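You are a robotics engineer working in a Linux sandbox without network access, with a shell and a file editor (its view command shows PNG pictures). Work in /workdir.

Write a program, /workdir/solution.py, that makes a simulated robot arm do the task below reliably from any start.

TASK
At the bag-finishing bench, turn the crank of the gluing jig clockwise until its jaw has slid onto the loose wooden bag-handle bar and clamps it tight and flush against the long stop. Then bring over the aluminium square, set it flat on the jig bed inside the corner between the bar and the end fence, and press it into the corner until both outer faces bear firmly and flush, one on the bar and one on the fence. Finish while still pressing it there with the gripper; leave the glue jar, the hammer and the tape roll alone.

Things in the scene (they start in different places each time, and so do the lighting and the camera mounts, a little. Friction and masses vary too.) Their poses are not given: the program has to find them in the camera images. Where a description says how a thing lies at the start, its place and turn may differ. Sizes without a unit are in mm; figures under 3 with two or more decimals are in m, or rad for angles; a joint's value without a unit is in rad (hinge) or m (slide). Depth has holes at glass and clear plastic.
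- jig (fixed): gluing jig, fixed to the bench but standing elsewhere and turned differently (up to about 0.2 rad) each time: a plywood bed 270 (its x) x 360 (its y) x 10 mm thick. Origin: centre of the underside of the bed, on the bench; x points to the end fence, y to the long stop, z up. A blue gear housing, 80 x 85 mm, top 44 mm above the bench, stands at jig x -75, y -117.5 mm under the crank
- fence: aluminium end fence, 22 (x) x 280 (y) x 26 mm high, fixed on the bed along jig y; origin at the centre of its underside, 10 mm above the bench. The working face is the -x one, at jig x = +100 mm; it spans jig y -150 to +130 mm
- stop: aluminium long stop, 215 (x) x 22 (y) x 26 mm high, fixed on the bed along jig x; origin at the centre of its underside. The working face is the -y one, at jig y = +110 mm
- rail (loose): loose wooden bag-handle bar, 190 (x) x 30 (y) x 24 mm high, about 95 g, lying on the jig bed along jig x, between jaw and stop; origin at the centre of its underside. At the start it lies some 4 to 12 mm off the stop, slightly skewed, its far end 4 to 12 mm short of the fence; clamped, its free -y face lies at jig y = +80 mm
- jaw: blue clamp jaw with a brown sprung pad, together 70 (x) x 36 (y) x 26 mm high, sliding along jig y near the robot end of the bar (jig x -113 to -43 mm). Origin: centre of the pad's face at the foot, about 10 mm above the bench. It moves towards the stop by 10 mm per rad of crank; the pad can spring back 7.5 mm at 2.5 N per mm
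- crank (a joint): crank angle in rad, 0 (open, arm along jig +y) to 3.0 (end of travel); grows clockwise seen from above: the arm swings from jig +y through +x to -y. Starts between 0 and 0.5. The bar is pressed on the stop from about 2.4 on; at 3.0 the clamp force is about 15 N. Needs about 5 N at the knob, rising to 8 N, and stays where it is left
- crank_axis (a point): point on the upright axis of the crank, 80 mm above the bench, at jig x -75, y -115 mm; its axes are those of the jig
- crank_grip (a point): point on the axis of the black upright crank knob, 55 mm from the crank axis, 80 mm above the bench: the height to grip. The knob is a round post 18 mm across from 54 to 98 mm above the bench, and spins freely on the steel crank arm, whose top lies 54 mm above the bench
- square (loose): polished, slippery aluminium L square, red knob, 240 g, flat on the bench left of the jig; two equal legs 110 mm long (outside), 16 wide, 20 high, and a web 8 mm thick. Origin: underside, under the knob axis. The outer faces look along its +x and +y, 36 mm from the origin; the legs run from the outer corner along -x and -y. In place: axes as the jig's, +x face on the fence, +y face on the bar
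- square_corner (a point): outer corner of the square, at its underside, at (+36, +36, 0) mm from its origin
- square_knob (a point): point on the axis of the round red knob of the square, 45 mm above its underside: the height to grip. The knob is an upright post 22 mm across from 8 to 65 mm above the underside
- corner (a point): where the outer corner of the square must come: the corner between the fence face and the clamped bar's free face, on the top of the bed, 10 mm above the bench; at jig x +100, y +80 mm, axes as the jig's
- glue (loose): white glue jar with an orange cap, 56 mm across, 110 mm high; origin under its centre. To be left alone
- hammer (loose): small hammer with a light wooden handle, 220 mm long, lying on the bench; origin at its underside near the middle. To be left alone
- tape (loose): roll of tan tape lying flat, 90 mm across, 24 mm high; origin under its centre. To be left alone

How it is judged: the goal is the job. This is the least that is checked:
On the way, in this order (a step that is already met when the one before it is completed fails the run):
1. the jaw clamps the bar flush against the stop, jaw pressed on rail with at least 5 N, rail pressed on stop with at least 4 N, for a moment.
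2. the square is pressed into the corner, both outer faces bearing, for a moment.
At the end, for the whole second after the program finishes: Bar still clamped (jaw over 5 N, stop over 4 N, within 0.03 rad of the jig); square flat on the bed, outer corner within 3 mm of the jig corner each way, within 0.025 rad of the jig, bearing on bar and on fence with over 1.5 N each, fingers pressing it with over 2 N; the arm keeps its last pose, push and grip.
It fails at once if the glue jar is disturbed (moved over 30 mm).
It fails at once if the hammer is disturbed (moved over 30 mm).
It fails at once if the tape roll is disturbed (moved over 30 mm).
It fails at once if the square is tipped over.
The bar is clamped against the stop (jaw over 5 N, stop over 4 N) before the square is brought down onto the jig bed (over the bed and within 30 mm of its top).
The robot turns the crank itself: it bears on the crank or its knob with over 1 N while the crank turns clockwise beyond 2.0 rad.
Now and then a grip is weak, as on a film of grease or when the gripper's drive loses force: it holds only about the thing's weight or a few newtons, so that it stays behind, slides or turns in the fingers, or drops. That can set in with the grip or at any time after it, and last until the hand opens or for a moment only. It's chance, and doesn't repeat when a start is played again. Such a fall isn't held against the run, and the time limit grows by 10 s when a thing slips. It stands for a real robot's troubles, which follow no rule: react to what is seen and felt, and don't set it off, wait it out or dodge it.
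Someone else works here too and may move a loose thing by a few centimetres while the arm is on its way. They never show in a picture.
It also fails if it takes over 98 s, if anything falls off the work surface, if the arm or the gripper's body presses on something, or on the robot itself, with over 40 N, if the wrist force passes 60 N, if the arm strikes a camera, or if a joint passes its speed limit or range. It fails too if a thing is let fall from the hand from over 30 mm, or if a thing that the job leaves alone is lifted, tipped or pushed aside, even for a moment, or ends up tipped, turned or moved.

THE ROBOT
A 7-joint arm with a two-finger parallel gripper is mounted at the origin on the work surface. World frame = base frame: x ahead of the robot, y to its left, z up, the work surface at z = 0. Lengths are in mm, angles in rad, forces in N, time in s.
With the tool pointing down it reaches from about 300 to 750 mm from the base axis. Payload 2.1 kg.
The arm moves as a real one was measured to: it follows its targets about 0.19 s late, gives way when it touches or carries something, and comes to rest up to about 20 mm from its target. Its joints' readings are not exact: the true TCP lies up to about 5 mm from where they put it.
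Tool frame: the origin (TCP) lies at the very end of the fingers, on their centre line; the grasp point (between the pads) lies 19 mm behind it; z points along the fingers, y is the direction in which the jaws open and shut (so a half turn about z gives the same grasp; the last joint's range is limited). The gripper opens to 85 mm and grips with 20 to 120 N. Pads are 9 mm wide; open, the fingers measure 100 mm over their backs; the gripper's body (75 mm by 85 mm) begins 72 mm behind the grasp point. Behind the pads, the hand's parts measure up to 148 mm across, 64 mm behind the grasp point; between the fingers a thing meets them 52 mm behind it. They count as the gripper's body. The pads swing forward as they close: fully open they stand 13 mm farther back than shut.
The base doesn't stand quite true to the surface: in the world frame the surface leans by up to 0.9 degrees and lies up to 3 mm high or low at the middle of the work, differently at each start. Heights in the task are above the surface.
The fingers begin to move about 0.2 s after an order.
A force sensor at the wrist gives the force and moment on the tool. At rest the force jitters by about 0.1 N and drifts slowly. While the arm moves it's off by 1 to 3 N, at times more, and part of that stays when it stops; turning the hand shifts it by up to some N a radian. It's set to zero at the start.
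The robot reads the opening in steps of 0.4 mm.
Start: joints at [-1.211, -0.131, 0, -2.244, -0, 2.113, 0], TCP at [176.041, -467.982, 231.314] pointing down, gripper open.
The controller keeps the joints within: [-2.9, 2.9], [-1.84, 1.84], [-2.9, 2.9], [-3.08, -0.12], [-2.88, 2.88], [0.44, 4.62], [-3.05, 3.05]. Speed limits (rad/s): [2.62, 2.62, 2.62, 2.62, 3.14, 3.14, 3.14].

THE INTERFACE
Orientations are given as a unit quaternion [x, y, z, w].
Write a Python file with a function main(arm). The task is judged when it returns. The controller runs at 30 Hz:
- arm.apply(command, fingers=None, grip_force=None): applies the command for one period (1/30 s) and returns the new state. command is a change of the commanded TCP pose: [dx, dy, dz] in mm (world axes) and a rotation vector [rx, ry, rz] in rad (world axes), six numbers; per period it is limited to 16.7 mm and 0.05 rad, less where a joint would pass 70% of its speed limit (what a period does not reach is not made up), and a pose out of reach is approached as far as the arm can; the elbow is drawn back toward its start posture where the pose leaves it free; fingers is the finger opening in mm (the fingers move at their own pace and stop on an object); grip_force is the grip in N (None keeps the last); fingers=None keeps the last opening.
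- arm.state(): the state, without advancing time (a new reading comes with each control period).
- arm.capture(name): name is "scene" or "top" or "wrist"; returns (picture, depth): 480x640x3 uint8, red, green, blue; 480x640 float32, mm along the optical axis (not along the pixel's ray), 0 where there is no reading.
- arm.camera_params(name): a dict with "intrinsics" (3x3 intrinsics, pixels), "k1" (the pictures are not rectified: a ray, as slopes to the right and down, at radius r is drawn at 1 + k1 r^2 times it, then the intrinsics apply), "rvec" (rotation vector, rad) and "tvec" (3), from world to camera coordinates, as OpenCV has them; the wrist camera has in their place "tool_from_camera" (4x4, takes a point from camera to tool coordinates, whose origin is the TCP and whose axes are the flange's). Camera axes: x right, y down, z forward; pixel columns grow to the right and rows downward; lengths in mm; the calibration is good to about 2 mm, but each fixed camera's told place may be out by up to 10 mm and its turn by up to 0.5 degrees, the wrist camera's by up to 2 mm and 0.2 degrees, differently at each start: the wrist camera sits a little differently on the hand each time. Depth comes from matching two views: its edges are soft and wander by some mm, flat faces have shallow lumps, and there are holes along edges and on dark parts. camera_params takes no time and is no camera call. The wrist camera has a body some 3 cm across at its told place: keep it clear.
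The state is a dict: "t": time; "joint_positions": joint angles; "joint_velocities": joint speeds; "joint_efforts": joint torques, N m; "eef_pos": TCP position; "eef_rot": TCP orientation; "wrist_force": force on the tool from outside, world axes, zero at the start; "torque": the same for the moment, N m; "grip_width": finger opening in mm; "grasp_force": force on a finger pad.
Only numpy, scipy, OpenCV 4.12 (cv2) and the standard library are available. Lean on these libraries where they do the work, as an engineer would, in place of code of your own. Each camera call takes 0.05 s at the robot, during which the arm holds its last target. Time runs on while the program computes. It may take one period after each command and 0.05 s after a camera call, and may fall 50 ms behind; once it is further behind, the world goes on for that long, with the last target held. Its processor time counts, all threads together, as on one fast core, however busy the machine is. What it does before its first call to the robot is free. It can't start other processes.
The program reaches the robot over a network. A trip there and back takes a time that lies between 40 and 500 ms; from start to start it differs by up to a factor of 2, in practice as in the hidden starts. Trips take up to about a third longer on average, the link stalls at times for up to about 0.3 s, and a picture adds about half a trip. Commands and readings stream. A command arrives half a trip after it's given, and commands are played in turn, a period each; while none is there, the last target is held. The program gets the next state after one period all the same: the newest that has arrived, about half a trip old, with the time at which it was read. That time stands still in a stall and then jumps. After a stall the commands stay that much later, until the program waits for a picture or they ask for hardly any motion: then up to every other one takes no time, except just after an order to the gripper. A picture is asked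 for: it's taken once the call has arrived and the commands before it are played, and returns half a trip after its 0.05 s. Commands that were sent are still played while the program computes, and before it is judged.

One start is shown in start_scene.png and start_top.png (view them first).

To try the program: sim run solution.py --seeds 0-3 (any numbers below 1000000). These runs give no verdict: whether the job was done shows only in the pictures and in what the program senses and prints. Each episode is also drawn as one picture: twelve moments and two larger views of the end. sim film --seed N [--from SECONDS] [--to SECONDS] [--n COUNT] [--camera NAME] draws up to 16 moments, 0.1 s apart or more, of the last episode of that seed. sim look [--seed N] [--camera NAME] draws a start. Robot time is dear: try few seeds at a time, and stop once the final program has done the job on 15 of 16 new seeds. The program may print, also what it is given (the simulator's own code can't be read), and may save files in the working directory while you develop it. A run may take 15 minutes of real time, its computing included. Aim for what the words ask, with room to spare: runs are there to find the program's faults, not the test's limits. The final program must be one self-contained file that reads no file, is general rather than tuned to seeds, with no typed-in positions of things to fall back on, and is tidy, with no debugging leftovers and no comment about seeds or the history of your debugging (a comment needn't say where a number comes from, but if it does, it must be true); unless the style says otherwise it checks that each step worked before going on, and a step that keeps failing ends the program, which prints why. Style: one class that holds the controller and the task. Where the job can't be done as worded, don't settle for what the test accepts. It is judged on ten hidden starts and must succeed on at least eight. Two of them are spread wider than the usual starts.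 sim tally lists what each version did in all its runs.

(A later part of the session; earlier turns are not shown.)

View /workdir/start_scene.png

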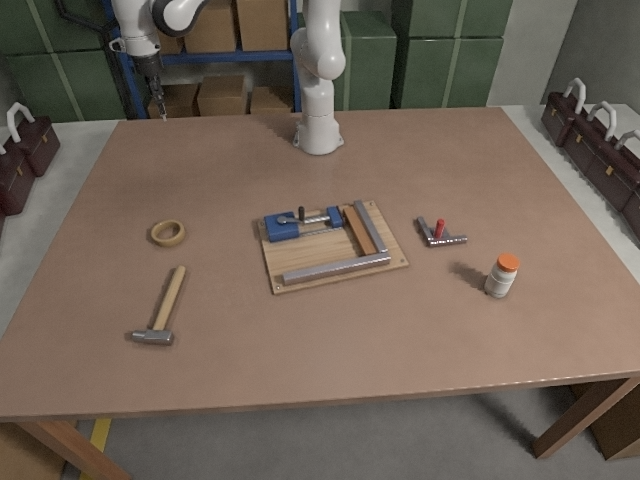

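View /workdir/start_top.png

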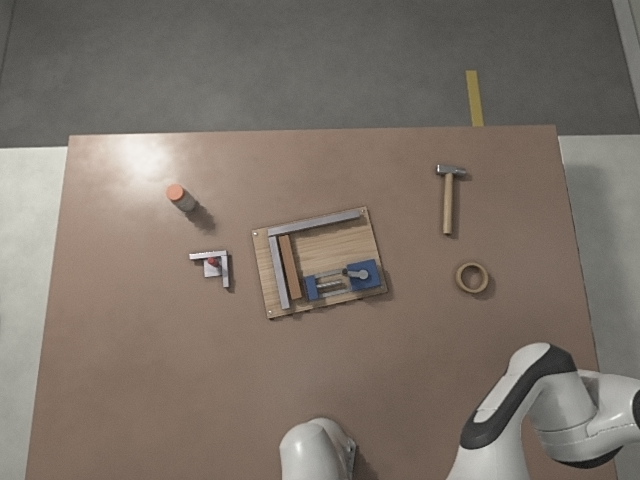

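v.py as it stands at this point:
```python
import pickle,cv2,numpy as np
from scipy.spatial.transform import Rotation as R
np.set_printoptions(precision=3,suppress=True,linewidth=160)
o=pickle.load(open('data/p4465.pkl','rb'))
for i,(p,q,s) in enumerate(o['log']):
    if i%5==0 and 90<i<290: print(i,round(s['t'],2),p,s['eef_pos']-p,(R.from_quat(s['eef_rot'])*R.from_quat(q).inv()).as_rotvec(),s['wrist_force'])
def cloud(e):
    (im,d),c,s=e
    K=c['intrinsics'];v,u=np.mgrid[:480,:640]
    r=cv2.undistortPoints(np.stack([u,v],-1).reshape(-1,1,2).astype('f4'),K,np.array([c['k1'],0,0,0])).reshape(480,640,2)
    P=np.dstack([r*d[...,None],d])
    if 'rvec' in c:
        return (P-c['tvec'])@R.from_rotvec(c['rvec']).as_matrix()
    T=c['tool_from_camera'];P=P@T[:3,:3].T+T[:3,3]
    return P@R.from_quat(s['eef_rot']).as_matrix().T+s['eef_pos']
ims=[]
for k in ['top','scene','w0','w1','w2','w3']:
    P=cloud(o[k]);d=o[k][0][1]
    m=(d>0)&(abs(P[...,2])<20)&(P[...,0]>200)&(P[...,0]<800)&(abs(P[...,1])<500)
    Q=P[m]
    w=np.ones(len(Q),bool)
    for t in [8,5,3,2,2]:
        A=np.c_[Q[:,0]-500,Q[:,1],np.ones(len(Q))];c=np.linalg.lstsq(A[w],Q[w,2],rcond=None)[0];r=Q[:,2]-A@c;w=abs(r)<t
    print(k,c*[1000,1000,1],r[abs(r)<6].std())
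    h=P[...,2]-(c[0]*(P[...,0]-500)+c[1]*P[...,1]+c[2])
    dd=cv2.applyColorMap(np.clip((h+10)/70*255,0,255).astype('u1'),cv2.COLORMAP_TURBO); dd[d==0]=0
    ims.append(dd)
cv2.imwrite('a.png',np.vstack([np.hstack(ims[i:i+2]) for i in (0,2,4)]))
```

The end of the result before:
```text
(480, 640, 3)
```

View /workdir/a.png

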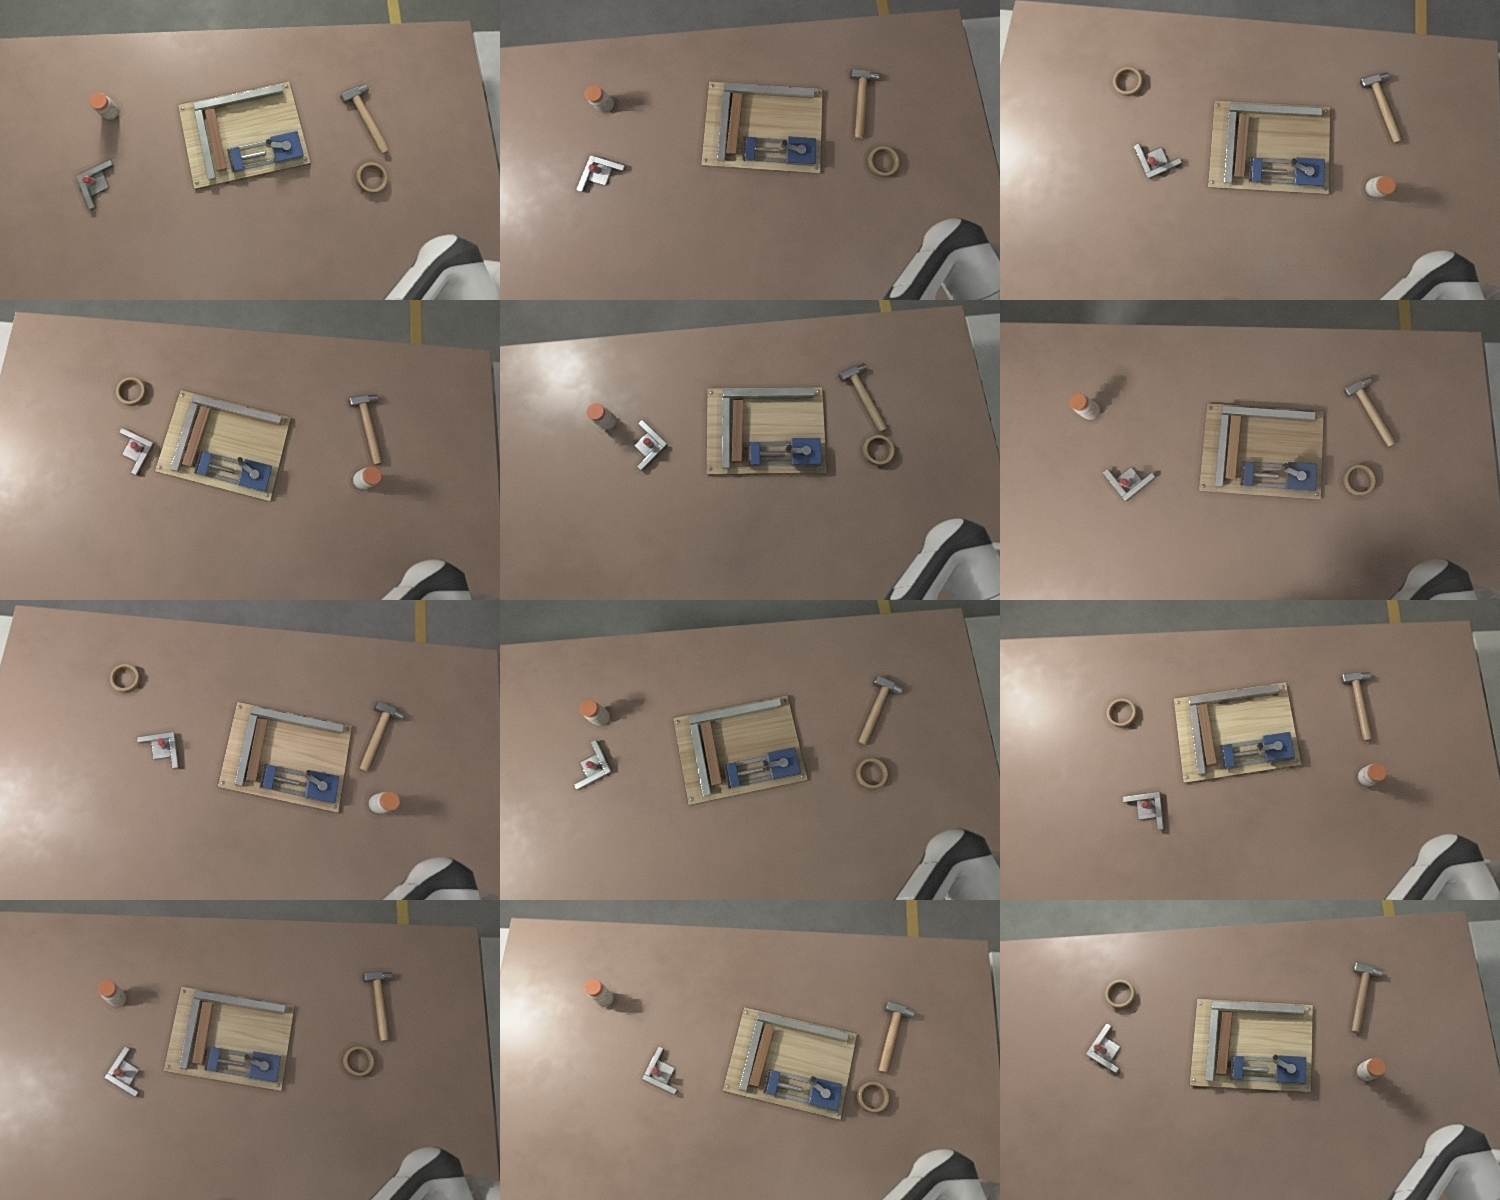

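```bash
cd /workdir; cat > v.py <<'E'
import pickle,cv2,numpy as np
from scipy.spatial.transform import Rotation as R
np.set_printoptions(precision=1,suppress=True,linewidth=200)
o=pickle.load(open('data/p4465.pkl','rb'))
(im,d),c,s=o['w2']
print(d[225,380:412]); print(im[225,380:412,0]);print(d[290,378:412]);print(im[290,378:412])
print(d[270:312,396])
a=cv2.resize(im[190:340,310:450,::-1],None,fx=5,fy=5,interpolation=cv2.INTER_NEAREST)
dd=cv2.applyColorMap(np.clip((d-310)/100*255,0,255).astype('u1'),cv2.COLORMAP_TURBO)
b=cv2.resize(dd[190:340,310:450],None,fx=5,fy=5,interpolation=cv2.INTER_NEAREST)
cv2.imwrite('a.png',np.hstack([a,b]))
for k in ['top','scene','w1']:
    h=cv2.cvtColor(o[k][0][0],cv2.COLOR_RGB2HSV)
    m=((h[...,0]<4)|(h[...,0]>170))&(h[...,1]>120)&(h[...,2]>50)
    n,l,st,ce=cv2.connectedComponentsWithStats(m.astype('u1'))
    print(k,[(ce[i].round(),st[i,4],np.median(h[l==i],0)) for i in range(1,n) if st[i,4]>8])
E
python3 v.py
```

View /workdir/a.png

```text
[379.3 379.3 378.7 379.3 379.  378.1 380.2 378.6 373.8 369.5 363.2 360.3 360.  357.5 358.3 357.9 357.9 358.7 357.7 356.9 358.7 360.3 359.6 358.8 357.2 361.7 369.9 378.4 380.  379.1 380.4 379.6]
[ 68  61  63  66  52  60  59  49  44  47  55 124 167 158 170 150 156 157 157 161 171 169 166 159 191 255 114  97 117 125 130 142]
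[394.1 393.3 394.2 393.3 385.5 366.  348.8 342.8 340.1 337.8 336.6 333.7 334.3 332.8 332.8 332.7 331.6 332.  330.9 331.8 330.7 331.6 331.8 331.1 333.3 333.8 340.9 355.7 373.2 379.5 379.5 380.4 382.2
 382.6]
[[ 93  88  90]
 [ 86  80  82]
 [ 94  86  87]
 [109  98  99]
 [106  89  91]
 [141 118 119]
 [ 95  65  66]
 [ 86  50  50]
 [ 97  56  55]
 [ 96  49  48]
 [ 91  39  38]
 [ 81  24  22]
 [ 88  25  23]
 [ 93  23  22]
 [128  53  52]
 [138  57  57]
 [153  68  68]
 [163  75  75]
 [163  73  73]
 [165  74  74]
 [165  74  75]
 [194 104 104]
 [204 117 117]
 [219 135 134]
 [197 118 117]
 [158  87  86]
 [156  97  97]
 [170 126 125]
 [170 141 141]
 [159 141 142]
 [162 152 153]
 [166 159 160]
 [ 98  91  93]
 [126 120 122]]
[387.5 386.4 385.7 383.5 378.3 371.2 365.7 359.7 356.1 351.8 346.8 344.3 342.4 339.  337.9 336.2 334.2 332.9 331.9 331.6 330.9 330.8 330.4 331.9 331.8 333.7 333.  332.7 333.  334.7 335.1 335.2 336.2
 334.8 337.  345.8   0.  407.2 411.  411.  410.3 412. ]
top []
scene [(array([439., 223.]), np.int32(39), array([  2., 133., 105.]))]
w1 [(array([565., 278.]), np.int32(652), array([  1., 148.,  93.]))]
```

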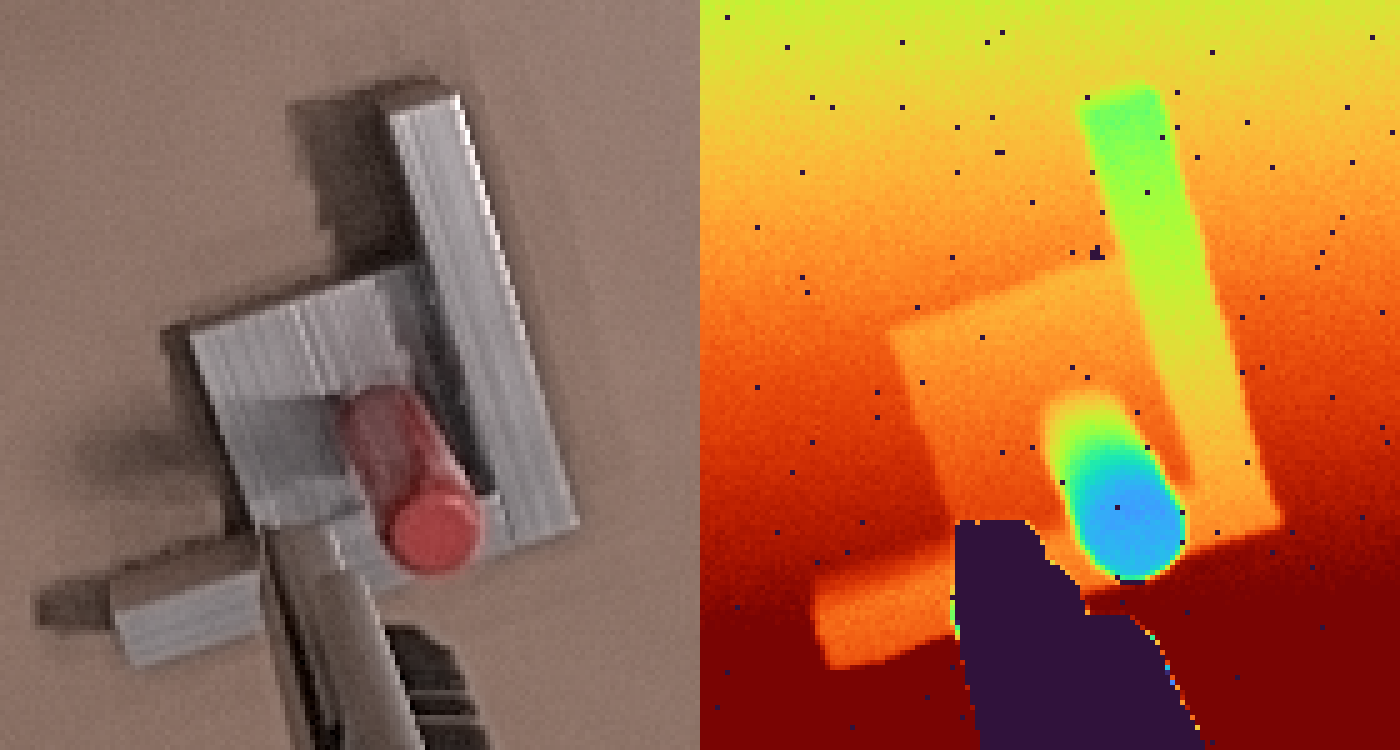

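```bash
cd /workdir; cat > solution.py <<'E'
"""Clamp the bar in the gluing jig, then press the square into the corner.

Lengths are in mm, angles in rad, forces in N. Frames are 4x4 matrices. A hand pose is the
vector [x, y, z, tilt about x, tilt about y, yaw], in which zero angles mean pointing down.
"""
from collections import deque

import cv2
import numpy as np
from scipy.optimize import least_squares
from scipy.spatial.transform import Rotation

RATE = 30.0
ARM_LAG = 0.25          # s from a target arriving to the arm getting there
STIFFNESS = 1.2         # N/mm assumed when turning a force error into a motion
MAX_TWIST = 2.7         # hand yaw, relative to the arm's plane, that the last joint allows
MAX_FORCE = 35.0
DOWN = Rotation.from_rotvec([np.pi, 0, 0])

# Solids in their own frames: boxes as (low corner, high corner), posts as (radius, foot, top).
BED = ((-135, -180, 0), (135, 180, 10))
FENCE = ((100, -150, 0), (122, 130, 36))
STOP = ((-115, 110, 0), (100, 132, 36))
HOUSING = ((-115, -160, 0), (-35, -75, 44))
BENCH = ((-2000, -2000, -100), (2000, 2000, 0))
JIG = (BED, FENCE, STOP, HOUSING)
BAR = ((-95, -15, 0), (95, 15, 24))
CLAMPED_BAR = ((-102, 80, 0), (96, 110, 34))
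CLAMP_DRIVE = ((-115, -75, 0), (-41, 80, 36))
LEGS = (((20, -74, 0), (36, 36, 20)), ((-74, 20, 0), (36, 36, 20)))
SQUARE = LEGS + (((-34, -34, 0), (36, 36, 8)),)
SQUARE_KNOB = (11, 0, 65)
CRANK_KNOB = (9, 54, 98)

CRANK_AXIS = np.array([-75.0, -115.0])
CRANK_RADIUS = 55.0
CRANK_END = 3.0
CRANK_TIGHT = 2.85      # least crank angle accepted as clamped
CRANK_TIP_Z = 66.0      # fingertip height on the crank knob
SEAT = np.array([64.0, 44.0, 10.0])     # origin of the seated square in the jig frame
SQUARE_TIP_Z = 26.0     # fingertip height over the square's underside
CARRY_Z = 62.0          # underside of the carried square over the bench
SEAT_FORCE = np.array([9.0, 9.0, 8.0])  # on the fence, on the bar and on the bed


def frame(xyz=(0, 0, 0), rotvec=(0, 0, 0)):
    result = np.eye(4)
    result[:3, :3] = Rotation.from_rotvec(rotvec).as_matrix()
    result[:3, 3] = xyz
    return result


def upright(xyz, yaw=0.0):
    return frame(xyz, (0, 0, yaw))


def to_world(pose, points):
    return np.asarray(points) @ pose[:3, :3].T + pose[:3, 3]


def to_local(pose, points):
    return (np.asarray(points) - pose[:3, 3]) @ pose[:3, :3]


def relative(base, pose):
    return np.linalg.inv(base) @ pose


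def wrap(angle):
    return (angle + np.pi) % (2 * np.pi) - np.pi


def yaw_of(pose):
    return np.arctan2(pose[1, 0] - pose[0, 1], pose[0, 0] + pose[1, 1])


def tilt_of(pose):
    return np.arccos(np.clip(pose[2, 2], -1, 1))


def pose_vector(pose):
    """Hand pose for a frame whose z axis points from the fingertips back to the wrist."""
    yaw = yaw_of(pose)
    tilt = Rotation.from_matrix((pose @ upright((0, 0, 0), -yaw))[:3, :3]).as_rotvec()
    azimuth = np.arctan2(pose[1, 3], pose[0, 3])
    return np.r_[pose[:3, 3], tilt[:2], azimuth + wrap(yaw - azimuth)]


def pose_frame(vector):
    return frame(vector[:3], (vector[3], vector[4], 0)) @ upright((0, 0, 0), vector[5])


def distance(points, boxes=(), post=None):
    """Signed distance from points to a union of boxes and an optional post."""
    parts = [np.abs(points - np.add(low, high) / 2) - np.subtract(high, low) / 2
             for low, high in boxes]
    if post:
        radius, foot, top = post
        parts.append(np.stack([np.hypot(points[..., 0], points[..., 1]) - radius,
                               np.abs(points[..., 2] - (foot + top) / 2) - (top - foot) / 2], -1))
    return np.min([np.linalg.norm(np.maximum(q, 0), axis=-1) + np.minimum(q.max(-1), 0)
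                   for q in parts], axis=0)


def thin(points, count):
    return points[np.random.default_rng(0).permutation(len(points))[:count]]


def fit(points, guess, boxes=(), post=None, free=range(6), scales=(3.0, 1.0)):
    """Move a solid from a guessed frame onto the points, along the free axes only."""
    free = list(free)
    local = to_local(guess, points)

    def shift(x):
        step = np.zeros(6)
        step[free] = x
        return frame(step[:3], step[3:] / 100)

    def residual(x):
        return np.r_[distance(to_local(shift(x), local), boxes, post), 0.2 * x]

    x = np.zeros(len(free))
    for scale in scales:
        x = least_squares(residual, x, loss="cauchy", f_scale=scale, max_nfev=15, ftol=1e-4).x
    return guess @ shift(x)


class JigWorker:
    """The arm controller, the perception and the job."""

    def __init__(self, arm):
        self.arm = arm
        self.state = arm.state()
        self.goal = self.pose()         # where the hand should be
        self.trim = np.zeros(6)         # added to the goal to make up for sag and friction
        self.sent = self.goal.copy()
        self.delay = 0.7                # s from giving a command to reading its effect
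        self.forces = deque([self.state["wrist_force"]], maxlen=5)
        self.unloaded = []              # (hand yaw, force reading) with nothing touched
        self.bias = np.zeros(2)         # part of the force reading that turns with the hand
        self.zero = np.zeros(3)
        self.rays = {}
        self.jig = None                 # from the view of the whole jig
        self.jig_here = None            # from the latest wrist view
        self.tall = np.empty((0, 2))    # where things stand higher than the carried square

    def say(self, text):
        print(f"{self.state['t']:5.1f} s  {text}")

    # ------------------------------------------------------------------ control

    def hand(self):
        rotation = Rotation.from_quat(self.state["eef_rot"]) * DOWN
        return frame(self.state["eef_pos"], rotation.as_rotvec())

    def pose(self):
        return pose_vector(self.hand())

    def tick(self, fingers=None, grip=None):
        """Command the trimmed goal for one period."""
        step = self.goal + self.trim - self.sent
        step /= max(1, np.linalg.norm(step[:3]) / 14, np.linalg.norm(step[3:]) / 0.045)
        turn = pose_frame(self.sent + step)[:3, :3] @ pose_frame(self.sent)[:3, :3].T
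        self.sent = self.sent + step
        command = np.r_[step[:3], Rotation.from_matrix(turn).as_rotvec()]
        self.state = self.arm.apply(command, fingers=fingers, grip_force=grip)
        self.forces.append(self.state["wrist_force"])

    def wait(self, seconds):
        for _ in range(round(seconds * RATE)):
            self.tick()

    def turned_bias(self, yaw):
        return upright((0, 0, 0), yaw)[:3, :2] @ self.bias

    def push(self):
        """Force that the hand puts on what it touches."""
        return self.zero + self.turned_bias(self.pose()[5]) - np.mean(self.forces, axis=0)

    def tare(self):
        """Zero the force with the hand at rest, and learn how the zero turns with the hand."""
        reading = np.mean(self.forces, axis=0)
        self.unloaded.append((self.pose()[5], reading))
        rows = np.vstack([np.c_[upright((0, 0, 0), yaw)[:2, :2], np.eye(2)]
                          for yaw, _ in self.unloaded])
        values = np.concatenate([force[:2] for _, force in self.unloaded])
        self.bias = np.linalg.lstsq(rows, values, rcond=0.02)[0][:2]
        self.zero = reading - self.turned_bias(self.pose()[5])

    def follow(self, path, seconds, abort=None):
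        """Follow path(0..1) smoothly and let the arm catch up. False if abort() ended it."""
        count = max(round(seconds * RATE), 1)
        for i in range(1, count + round(self.delay * RATE) + 1):
            self.goal = path((1 - np.cos(np.pi * min(i / count, 1))) / 2)
            self.tick()
            if np.linalg.norm(self.push()) > MAX_FORCE or (abort and abort()):
                self.goal = self.pose()
                self.wait(self.delay)
                return False
        return True

    def move(self, *targets, speed=220.0, abort=None):
        """Move through frames, with the corners between them rounded."""
        knots = np.array([self.goal] + [pose_vector(target) for target in targets])
        steps = np.diff(knots, axis=0)
        times = np.maximum(np.linalg.norm(steps[:, :3], axis=1) / speed,
                           np.linalg.norm(steps[:, 3:], axis=1) / 0.85) + 0.25 / len(steps)
        marks = np.r_[0, np.cumsum(times)] / times.sum()

        def path(u):
            near = u + np.linspace(-1, 1, 7) * min(0.06, u, 1 - u)
            return np.array([np.interp(near, marks, axis).mean() for axis in knots.T])

        return self.follow(path, times.sum(), abort)

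    def travel(self, *targets, speed=220.0):
        if not self.move(*targets, speed=speed):
            raise RuntimeError("the hand ran into something")

    def servo(self, error, done, seconds):
        """Trim the command until done(), allowing for the corrections still on their way."""
        history = deque([self.trim.copy()] * round(self.delay * RATE))
        steady = 0
        for _ in range(round(seconds * RATE)):
            miss = error()
            steady = steady + 1 if done(miss) else 0
            if steady >= 4:
                return True
            self.trim = self.trim + 0.25 * (history.popleft() + miss - self.trim)
            history.append(self.trim)
            self.tick()
        return False

    def settle(self, within=1.2, turn=0.012, seconds=3.0, abort=None):
        """Bring the hand onto its goal in free space."""
        def done(miss):
            blocked = np.linalg.norm(self.push()) > 15 or (abort and abort())
            return blocked or (np.linalg.norm(miss[:3]) < within and np.abs(miss[3:]).max() < turn)

        self.servo(lambda: self.goal - self.pose(), done, seconds)

    def press(self, axes, forces, within, seconds, abort=None):
        """Bear along the given world axes with the given forces; hold the rest of the pose."""
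        axes = np.atleast_2d(axes)

        def error():
            miss = self.goal - self.pose()
            lack = np.asarray(forces) - axes @ self.push()
            miss[:3] += (lack / STIFFNESS - axes @ miss[:3]) @ axes
            return miss

        def done(miss):
            return (abort and abort()) or (np.abs(axes @ miss[:3]).max() * STIFFNESS < within
                                           and np.abs(miss[3:5]).max() < 0.008)

        reached = self.servo(error, done, seconds)
        return reached and not (abort and abort())

    def relax(self):
        """Take the pressure off, leaving the hand where it is."""
        self.goal = self.pose()
        self.trim = self.sent - self.goal
        self.trim[:3] -= self.push() / STIFFNESS
        self.wait(0.3)

    def set_fingers(self, opening, grip=None):
        """Order the fingers and wait until they stand still."""
        self.tick(opening, grip)
        self.wait(self.delay)
        widths = deque(maxlen=6)
        stamps = deque(maxlen=6)
        for _ in range(round(2 * RATE)):
            self.tick()
            widths.append(self.state["grip_width"])
            stamps.append(self.state["t"])
            if len(set(stamps)) >= 5 and np.ptp(widths) < 0.5:
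                break

    def holds(self, post):
        return abs(self.state["grip_width"] - 2 * post[0]) < 4

    # --------------------------------------------------------------- perception

    def cloud(self, name):
        """Take a picture: its world points, off depth edges and the hand, and the red ones."""
        picture, depth = self.arm.capture(name)
        self.state = self.arm.state()
        camera = self.arm.camera_params(name)
        if name not in self.rays:
            pixels = np.mgrid[:480, :640][::-1].reshape(2, -1).T.astype(np.float32)
            slopes = cv2.undistortPoints(pixels[:, None], camera["intrinsics"],
                                         np.array([camera["k1"], 0, 0, 0]))
            self.rays[name] = np.dstack([slopes.reshape(480, 640, 2), np.ones((480, 640))])
        depth = cv2.medianBlur(depth, 3)
        points = self.rays[name] * depth[..., None]
        keep = depth > 0
        if name == "wrist":
            points = to_world(camera["tool_from_camera"], points) * (1, -1, -1)
            side = np.abs(points[..., 1]) - self.state["grip_width"] / 2
            finger = (points[..., 2] > -2) & (np.abs(points[..., 0]) < 14) & (side > 0)
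            own = keep & (finger | (points[..., 2] > 50))
            keep &= cv2.dilate(own.astype(np.uint8), np.ones((7, 7), np.uint8)) == 0
            jump = cv2.morphologyEx(depth, cv2.MORPH_GRADIENT, np.ones((3, 3), np.uint8))
            keep &= jump < 0.035 * depth
            points = to_world(self.hand(), points)
        else:
            points = to_local(frame(camera["tvec"], camera["rvec"]), points)
        r, g, b = np.moveaxis(picture.astype(np.float32), -1, 0)
        red = (r > 1.45 * g) & (r > g + 20) & (g - b < 0.2 * (r - g))
        return points[keep], points[keep & red]

    def survey(self):
        """Find the jig roughly from the top camera, and time the link."""
        points, _ = self.cloud("top")
        stamps = [self.state["t"]]
        for _ in range(3):
            self.arm.capture("top")
            stamps.append(self.arm.state()["t"])
        self.delay = ARM_LAG + np.clip(np.median(np.diff(stamps)) - 0.05, 0.04, 0.7)
        low, size, cell = np.array([150.0, -600.0]), (190, 300), 4.0
        index = np.floor((points[:, :2] - low) / cell).astype(int)
        inside = np.all((index >= 0) & (index < size), axis=1) & (np.abs(points[:, 2] - 20) < 60)
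        points, index = points[inside], tuple(index[inside].T)
        bench = fit(thin(points, 1500), frame(), [BENCH], free=(2, 3, 4), scales=(8.0, 3.0))
        total, count = np.zeros((2,) + size, np.float32)
        np.add.at(total, index, np.clip(to_local(bench, points)[:, 2], 0, 45))
        np.add.at(count, index, 1)
        heights = cv2.blur(total, (3, 3)) / np.maximum(cv2.blur(count, (3, 3)), 0.01)
        grid = np.moveaxis(np.mgrid[-48:49, -56:57], 0, -1) * cell
        matches = []
        for yaw in np.arange(-0.5, 0.51, 0.04):
            local = grid @ upright((0, 0, 0), yaw)[:2, :2]
            model = np.max([np.all((local > lo[:2]) & (local < hi[:2]), axis=-1) * hi[2]
                            for lo, hi in JIG + (CLAMPED_BAR,)], axis=0).astype(np.float32)
            scores = cv2.matchTemplate(heights, model, cv2.TM_CCOEFF_NORMED)
            _, score, _, (column, row) = cv2.minMaxLoc(scores)
            matches.append((score, yaw, *(low + (np.array([row, column]) + 0.5) * cell - grid[0, 0])))
        score, yaw, x, y = max(matches)
        if score < 0.5:
            raise RuntimeError("the jig is not to be seen")
        self.jig = upright((x, y, 0), yaw)
        self.say(f"jig near ({x:.0f}, {y:.0f}), turned {yaw:.2f}; delay {self.delay:.2f} s")

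    def fit_jig(self, points, scales=(3.0, 1.0)):
        """Fit the jig and the bench around it, leaving out the jig's moving parts."""
        points = thin(points, 40000)
        local = to_local(self.jig, points)
        moving = distance(local * (1, 1, 0), [CLAMP_DRIVE, ((-110, 55, 0), (94, 112, 1))]) < 3
        edges = (distance(local * (1, 1, 0), JIG[1:]) < 12) & ~moving
        rest = (local[:, 2] < 22) & ~moving & ~edges
        rest &= np.linalg.norm(points[:, :2] - self.state["eef_pos"][:2], axis=1) < 260
        chosen = np.vstack([points[edges][:2000], points[rest][:1000]])
        return fit(chosen, self.jig, JIG + (BENCH,), scales=scales)

    def look(self):
        points, red = self.cloud("wrist")
        self.jig_here = self.fit_jig(points)
        return points, red

    def measure_jig(self):
        """Go over the jig and measure it with the wrist camera."""
        self.travel(self.jig @ upright((30, -20, 200)))
        self.wait(0.2)
        self.tare()
        points, _ = self.cloud("wrist")
        self.jig = self.fit_jig(points, scales=(10.0, 4.0))
        self.jig = self.jig_here = self.fit_jig(points)
        local = to_local(self.jig, points)
        for box in (FENCE, STOP):
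            top = local[distance(local * (1, 1, 0), [box]) <= 0, 2]
            if len(top) < 200 or abs(np.median(top) - box[1][2]) > 4:
                raise RuntimeError("the jig does not match its model")
        self.say(f"jig at {self.jig[:3, 3].round(1)}, turned {yaw_of(self.jig):.3f}")
        return points

    def find_crank(self, points):
        """The crank angle, and the frame on the bench under its knob with x pointing outward."""
        local = to_local(self.jig_here, points)
        radius = np.linalg.norm(local[:, :2] - CRANK_AXIS, axis=1)
        knob = (np.abs(radius - CRANK_RADIUS) < 16) & (np.abs(local[:, 2] - 85) < 20)
        if knob.sum() < 30:
            raise RuntimeError("the crank knob is not to be seen")
        guess = upright((*np.median(local[knob, :2], axis=0), 0))
        centre = fit(thin(local[knob], 600), guess, post=CRANK_KNOB, free=(0, 1))[:3, 3]
        yaw = np.arctan2(*(centre[:2] - CRANK_AXIS)[::-1])
        return np.pi / 2 - yaw, self.jig_here @ upright(centre, yaw)

    def bar_is_flush(self, points):
        local = to_local(self.jig_here, points)
        near = distance(local, [((-30, 55, 14), (85, 106, 38))]) < 0
        if near.sum() < 100:
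            return False
        guess = upright((0, 95, 10))
        bar = fit(thin(local[near], 1500), guess, [BAR], free=(1, 5))
        self.say(f"bar {95 - bar[1, 3]:.1f} mm off the stop, skewed {yaw_of(bar):.3f}")
        return abs(bar[1, 3] - 95) < 3 and abs(yaw_of(bar)) < 0.03

    def knob_top(self, red):
        """Centre of the top of the square's knob among red points, or None."""
        local = to_local(self.jig_here, red)
        red = red[(local[:, 2] > 42) & (local[:, 2] < 170) & (np.hypot(*local[:, :2].T) < 650)]
        if len(red) < 4:
            return None
        red = thin(red, 400)
        close = np.linalg.norm(red[:, None, :2] - red[:, :2], axis=-1) < 25
        red = red[close[close.sum(1).argmax()]]
        return red[red[:, 2] > np.percentile(red[:, 2], 90) - 5].mean(0)

    def spot_square(self):
        """Place of the square's knob according to the fixed cameras; notes tall things too."""
        for name in ("top", "scene"):
            points, red = self.cloud(name)
            local = to_local(self.jig, points)
            tall = (local[:, 2] > 85) & (local[:, 2] < 135) & (np.hypot(*points[:, :2].T) > 250)
            if not len(self.tall):
                self.tall = points[tall, :2]
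            top = self.knob_top(red[to_local(self.jig, red)[:, 2] < 118])
            if top is not None:
                return top
        return None

    def find_square(self, guess=None):
        """Frame of the square in a new wrist picture, or None if it isn't seen well."""
        points, red = self.look()
        top = self.knob_top(red)
        if top is None:
            return None
        points = thin(points[np.linalg.norm(points - top, axis=1) < 115], 12000)
        fixed = JIG + (BENCH, CLAMPED_BAR, CLAMP_DRIVE)
        points = points[distance(to_local(self.jig_here, points), fixed) > 3][:1500]
        if len(points) < 200:
            return None
        if guess is not None and np.linalg.norm(to_local(guess, top) - (0, 0, 65)) < 10:
            square = self.fit_square(points, guess)
            if square is not None:
                return square
        leans = [(0, 0, 0)] + [(lean * np.cos(a), lean * np.sin(a), 0) for lean in (0.2, 0.4)
                               for a in np.arange(8) * np.pi / 4]
        guesses = [frame(top, lean) @ upright((0, 0, -64), yaw)
                   for lean in leans for yaw in np.arange(30) * np.pi / 15]
        trial = np.array([to_local(g, points[:200]) for g in guesses])
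        cost = np.minimum(np.abs(distance(trial, SQUARE, SQUARE_KNOB)), 8).sum(1)
        return self.fit_square(points, guesses[cost.argmin()])

    @staticmethod
    def fit_square(points, guess):
        square = fit(points, guess, SQUARE, SQUARE_KNOB)
        local = to_local(square, points)
        on = np.abs(distance(local, SQUARE, SQUARE_KNOB)) < 2
        leg_ends = on & (local[:, :2].min(1) < -40)
        return square if on.mean() > 0.6 and leg_ends.sum() > 25 else None

    # -------------------------------------------------------------------- crank

    def grip_crank(self, knob):
        """Close the fingers on the knob, across the crank arm. Returns the crank angle."""
        self.tick(60)
        self.travel(knob @ upright((0, 0, 125)))
        self.wait(0.2)
        self.tare()
        _, knob = self.find_crank(self.look()[0])
        self.trim += self.goal - self.pose()
        if not self.move(knob @ upright((0, 0, CRANK_TIP_Z + 4)), speed=100.0,
                         abort=lambda: self.push()[2] < -8):
            return None
        angle, knob = self.find_crank(self.look()[0])
        self.trim += self.goal - self.pose()
        self.move(knob @ upright((0, 0, CRANK_TIP_Z)))
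        self.settle(within=1.5, turn=0.02)
        self.set_fingers(0, 50)
        return angle if self.holds(CRANK_KNOB) else None

    def turn_crank(self, start):
        """Turn to the end of travel. The hand turns along, so that a pad drives the knob."""
        held = pose_frame(self.goal)
        axis = self.jig_here @ upright((*CRANK_AXIS, 0))
        held = relative(axis, held)

        def path(u):
            lead = upright((0, -8 * min(1, 10 * u), 0))
            return pose_vector(axis @ upright((0, 0, 0), -u * (CRANK_END - start)) @ held @ lead)

        def lost():
            return not self.holds(CRANK_KNOB)

        if self.follow(path, 0.5 + (CRANK_END - start) / 0.65, lost):
            self.goal = self.pose()
            self.trim = self.sent - self.goal
            tangent = -self.hand()[:3, 1]
            self.servo(lambda: np.r_[tangent * (17 - tangent @ self.push()) / STIFFNESS, 0, 0, 0],
                       lambda _: lost() or tangent @ self.push() > 14, 3.0)
        self.say(f"crank let go, pushing {self.push().round(1)}")
        self.relax()

    def clamp_bar(self, points):
        for attempt in range(5):
            angle, knob = self.find_crank(points)
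            self.say(f"crank at {angle:.2f}")
            if angle > CRANK_TIGHT:
                if not self.bar_is_flush(points):
                    raise RuntimeError("the crank is tight but the bar is not flush on the stop")
                return
            if attempt == 4:
                raise RuntimeError("the crank could not be turned to its end")
            angle = self.grip_crank(knob)
            if angle is None:
                self.say("missed the crank knob")
            else:
                self.turn_crank(angle)
            self.let_go(170)
            points, _ = self.look()

    def let_go(self, height):
        """Open the fingers and draw back along them to the given height."""
        self.set_fingers(60)
        here = pose_frame(self.goal)
        rise = max(height - to_local(self.jig, here[:3, 3])[2], 45)
        self.goal, self.trim = self.goal + self.trim, np.zeros(6)
        self.travel(here @ upright((0, 0, rise)), speed=160.0)
        self.wait(0.2)
        self.tare()

    # ------------------------------------------------------------------- square

    def level(self, point, height, yaw):
        """Frame parallel to the bench, over a world point and at a world yaw."""
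        x, y, _ = to_local(self.jig_here, point)
        return self.jig_here @ upright((x, y, height), yaw - yaw_of(self.jig_here))

    def grasp_on(self, square):
        """Hand frame in the square's frame: jaws along the diagonal that it is pushed along."""
        def twist(grasp):
            poses = [pose_vector(base @ grasp) for base in (square, self.jig @ upright(SEAT))]
            return max(abs(p[5] - np.arctan2(p[1], p[0])) for p in poses)

        return min((upright((0, 0, SQUARE_TIP_Z), yaw) for yaw in (-np.pi / 4, 3 * np.pi / 4)),
                   key=twist)

    def search_square(self, place):
        """Look for the square from over a place, then from where the fixed cameras see it."""
        for attempt in range(3):
            if place is not None:
                azimuth = np.arctan2(place[1], place[0])
                view = self.level(place, 170, azimuth + (0, 0.8, -0.8)[attempt])
                self.travel(view @ upright((20, 0, 0)))
                self.wait(0.2)
                self.tare()
                square = self.find_square()
                if square is not None:
                    return square
            self.travel(self.jig @ upright((-100, -200, 260)))
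            place = self.spot_square()
        raise RuntimeError("the square is not to be found")

    def pick_square(self, square):
        """Grip the square's knob, following it if it has been moved. Returns its frame."""
        if tilt_of(relative(self.jig_here, square)) > 0.7:
            raise RuntimeError("the square lies on its side")
        self.tick(60)
        grasp = self.grasp_on(square)
        self.travel(square @ upright((0, 0, 95)) @ grasp)
        self.wait(0.2)
        self.tare()
        for height in (4, 0):
            seen = self.find_square(square)
            if seen is None:
                return None
            moved = relative(square, seen)
            square = seen
            if np.linalg.norm(moved[:3, 3]) > 12 or abs(yaw_of(moved)) > 0.25:
                self.say("the square has moved")
                return None
            self.trim += self.goal - self.pose()
            if not self.move(square @ upright((0, 0, height)) @ grasp, speed=110.0,
                             abort=lambda: self.push()[2] < -8):
                return None
        self.settle(turn=0.01)
        self.set_fingers(0, 50)
        return square if self.holds(SQUARE_KNOB) else None

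    def check_grip(self, grasp):
        """Measure the hand's frame in the square's frame; None if the square has slipped."""
        if not self.holds(SQUARE_KNOB):
            return None
        square = self.find_square(self.hand() @ np.linalg.inv(grasp))
        if square is None:
            return None
        seen = relative(square, self.hand())
        self.say(f"grasp at {seen[:3, 3].round(1)}, tilt {tilt_of(seen):.3f}, yaw {yaw_of(seen):.3f}")
        firm = (abs(seen[2, 3] - SQUARE_TIP_Z) < 7 and tilt_of(seen) < 0.08
                and abs(yaw_of(relative(grasp, seen))) < 0.2)
        return seen if firm else None

    def route(self, start, end):
        """Points to pass between two places so that hand and square stay off tall things."""
        if not len(self.tall):
            return []
        along = end - start
        across = np.cross(along, (0, 0, 1)) / max(np.linalg.norm(along), 1)
        tall = thin(self.tall, 300)

        def clearance(*corners):
            path = np.vstack([np.linspace(a, b, 20) for a, b in zip(corners, corners[1:])])
            return np.linalg.norm(path[:, None, :2] - tall, axis=-1).min()

        wanted = min(115, clearance(start, start) - 3, clearance(end, end) - 3)
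        if clearance(start, end) >= wanted:
            return []
        for side in sorted(range(-200, 201, 25), key=abs):
            for share in (0.5, 0.25, 0.0):
                via = start + share * along + side * across
                if np.hypot(*via[:2]) > 320 and clearance(start, via, end) >= wanted:
                    return [via]
        raise RuntimeError("no free way to carry the square")

    def carry_square(self, square):
        """Lift the square and bring it over its seat. Returns the grasp, None after a slip."""
        def lost():
            return not self.holds(SQUARE_KNOB) or np.linalg.norm(self.push()) > 15

        grasp = relative(square, self.hand())
        height = max(CARRY_Z, to_local(self.jig_here, square[:3, 3])[2] + 30)
        if not self.move(self.level(square[:3, 3], height, yaw_of(square)) @ grasp,
                         speed=100.0, abort=lost):
            return None
        grasp = self.check_grip(grasp)
        if grasp is None:
            return None
        self.trim += self.goal - self.pose()
        over = self.jig @ upright((*(SEAT[:2] - 14), CARRY_Z))
        first, last = self.goal, pose_vector(over @ grasp)
        vias = [self.level(via, height, (first[5] + last[5]) / 2) @ upright((0, 0, grasp[2, 3]))
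                for via in self.route(first[:3], last[:3])]
        if not self.move(*vias, over @ grasp, speed=170.0, abort=lost):
            return None
        self.wait(0.2)
        return self.check_grip(grasp)

    def seat_square(self, grasp):
        """Set the square on the bed and press it into the corner. True once it is seated."""
        def lost():
            return not self.holds(SQUARE_KNOB)

        self.zero = self.zero - self.push() * (1, 1, 0)
        axes = self.jig_here[:3, :3].T * np.array([[1], [1], [-1]])
        self.trim += self.goal - self.pose()
        if not self.move(self.jig_here @ upright(SEAT + (-10, -10, 3)) @ grasp, speed=80.0,
                         abort=lambda: lost() or self.push()[2] < -8):
            return False
        if not self.press(axes[2], [3.0], 1.5, 4.0, lost) and lost():
            return False
        self.say(f"on the bed, pushing {(axes @ self.push()).round(1)}")
        for _ in range(3):
            self.press(axes, SEAT_FORCE, 1.2, 6.0, lost)
            self.wait(self.delay)
            grasp = self.check_grip(grasp)
            if grasp is None:
                return False
            square = relative(self.jig_here, self.hand() @ np.linalg.inv(grasp))
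            miss = to_world(square, (36, 36, 0)) - SEAT - (36, 36, 0)
            bearing = axes @ self.push()
            self.say(f"corner off by {miss.round(1)}, turned {yaw_of(square):.3f}, "
                     f"tilted {tilt_of(square):.3f}, pushing {bearing.round(1)}")
            if (np.abs(miss).max() < 2.2 and abs(yaw_of(square)) < 0.018
                    and tilt_of(square) < 0.02 and np.all(bearing > 0.65 * SEAT_FORCE)):
                return True
            goal = pose_vector(self.jig_here @ upright(SEAT) @ grasp)
            self.trim += self.goal - goal
            self.goal = goal
        return False

    def put_down(self):
        """Lower whatever is still in the fingers until it rests, then let go."""
        if self.state["grip_width"] > 10:
            self.relax()
            lowest = self.level(self.goal[:3], SQUARE_TIP_Z, self.goal[5])
            rests = -self.push()[2] > 2
            if not rests:
                self.move(lowest, speed=35.0,
                          abort=lambda: self.push()[2] < -3 or self.state["grip_width"] < 10)
        self.let_go(150)

    def place_square(self, place):
        square = self.search_square(place)
        for _ in range(6):
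            self.say(f"square at {square[:3, 3].round(1)}, turned {yaw_of(square):.2f}")
            if self.pick_square(square) is not None:
                grasp = self.carry_square(square)
                if grasp is not None and self.seat_square(grasp):
                    return
                self.say("the square slipped or did not seat; taking it afresh")
            self.put_down()
            square = self.find_square()
            if square is None:
                square = self.search_square(self.goal[:3])
        raise RuntimeError("the square could not be seated")

    def run(self):
        self.wait(0.2)
        self.tare()
        self.survey()
        self.jig_here = self.jig
        place = self.spot_square()
        self.clamp_bar(self.measure_jig())
        self.place_square(place)
        self.say("done: the bar is clamped and the square is pressed into the corner")


def main(arm):
    worker = JigWorker(arm)
    try:
        worker.run()
    except RuntimeError as error:
        worker.say(f"stopped: {error}")
E
cat > dbg_tail.py <<'E'

import pickle as _pk
class _Rec:
    def __init__(s,arm): s.a=arm; s.log=[]; s.pics=[]; s.w=None
    def state(s): return s.a.state()
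    def camera_params(s,n): return s.a.camera_params(n)
    def apply(s,c,fingers=None,grip_force=None):
        st=s.a.apply(c,fingers=fingers,grip_force=grip_force)
        s.log.append((st,s.w.goal.copy(),s.w.trim.copy(),s.w.zero.copy(),s.w.bias.copy())); return st
    def capture(s,n):
        r=s.a.capture(n); s.pics.append((n,r,s.a.camera_params(n),s.a.state(),s.w.jig)); return r
def main(arm):
    rec=_Rec(arm); w=JigWorker(rec); rec.w=w
    try: w.run()
    except RuntimeError as e: w.say(f"stopped: {e}")
    finally:
        name='data/r%d.pkl'%int(rec.pics[0][2]['intrinsics'][0,0]*1000%100000); print(name)
        _pk.dump((rec.log,rec.pics),open(name,'wb'))
E
cat > off.py <<'E'
import pickle,cv2,numpy as np,time
from solution import *
np.set_printoptions(precision=3,suppress=True,linewidth=200)
class Fake:
    def set(s,pic,cam,st): s.p,s.c,s.s=pic,cam,st
    def state(s): return s.s
    def capture(s,n): return s.p
    def camera_params(s,n): return s.c
def proj(w,f,P):
    c=f.c
    Q=to_local(c['tool_from_camera'],to_local(w.hand(),P)*(1,-1,-1))
    return cv2.projectPoints(Q,np.zeros(3),np.zeros(3),c['intrinsics'],np.array([c['k1'],0,0,0]))[0].reshape(-1,2)
def draw(im,w,f,T,boxes,post=None,col=(0,255,0),S=2):
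    L=[]
    for lo,hi in boxes:
        c=np.array([(lo[0],lo[1]),(hi[0],lo[1]),(hi[0],hi[1]),(lo[0],hi[1]),(lo[0],lo[1])])
        c=np.vstack([np.linspace(a,b,8) for a,b in zip(c,c[1:])]);L.append(np.c_[c,np.full(len(c),hi[2])])
    if post:
        a=np.linspace(0,6.283,30);L.append(np.c_[post[0]*np.cos(a),post[0]*np.sin(a),np.full(30,post[2])])
    for l in L: cv2.polylines(im,[(((proj(w,f,to_world(T,l))+.5)*S-.5)*16).astype('i4')],False,col,1,cv2.LINE_AA,4)
if __name__=='__main__':
    o=pickle.load(open('data/p4465.pkl','rb'))
    f=Fake();f.set(*o['top']);w=JigWorker(f);t=time.time();w.survey();w.jig_here=w.jig;print(time.time()-t,w.spot_square(),len(w.tall))
    ims=[]
    for k in ['w0','w1','w2','w3']:
        f.set(*o[k]);t=time.time()
        if k=='w0':
            P,_=w.cloud('wrist');w.jig=w.fit_jig(P,(10,4));w.jig=w.fit_jig(P)
        t=time.time();sq=w.find_square();print(k,time.time()-t,pose_vector(w.jig_here),None if sq is None else pose_vector(sq))
        im=cv2.resize(o[k][0][0][...,::-1],None,fx=2,fy=2,interpolation=cv2.INTER_CUBIC)
        draw(im,w,f,w.jig_here,JIG)
        if sq is not None: draw(im,w,f,sq,SQUARE,SQUARE_KNOB)
        if k in('w0','w1'):
            P,_=w.cloud('wrist');a,kn=w.find_crank(P);print(a,np.linalg.norm(to_local(w.jig_here,kn[:3,3])[:2]-CRANK_AXIS),w.bar_is_flush(P));draw(im,w,f,kn,[],CRANK_KNOB)
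        ims.append(im[280:800])
    cv2.imwrite('a.png',np.vstack(ims[:3]))
E
OMP_NUM_THREADS=1 python3 off.py
```

View /workdir/a.png

```text
  0.4 s  jig near (568, -162), turned -0.18; delay 0.29 s
0.14136576652526855 [518.609 302.189  71.192] 388
w0 0.15926909446716309 [ 563.037 -167.11     1.416   -0.004    0.005   -0.183] [509.55  296.746  -0.291  -0.013   0.005   0.353]
  4.7 s  bar 4.7 mm off the stop, skewed 0.002
0.28920581100494935 54.255531449554184 False
w1 0.18114590644836426 [ 565.54  -166.399    2.808   -0.005    0.003   -0.185] [512.005 297.66    0.628  -0.008   0.003   0.348]
  7.4 s  bar 6.4 mm off the stop, skewed 0.025
0.2816633954717378 53.608075052134986 False
w2 0.18369579315185547 [ 566.385 -166.425    6.156   -0.006   -0.002   -0.177] [516.139 297.836   3.42   -0.011  -0.002   0.351]
w3 0.090728759765625 [ 563.437 -166.738    2.768   -0.003   -0.      -0.183] None
```

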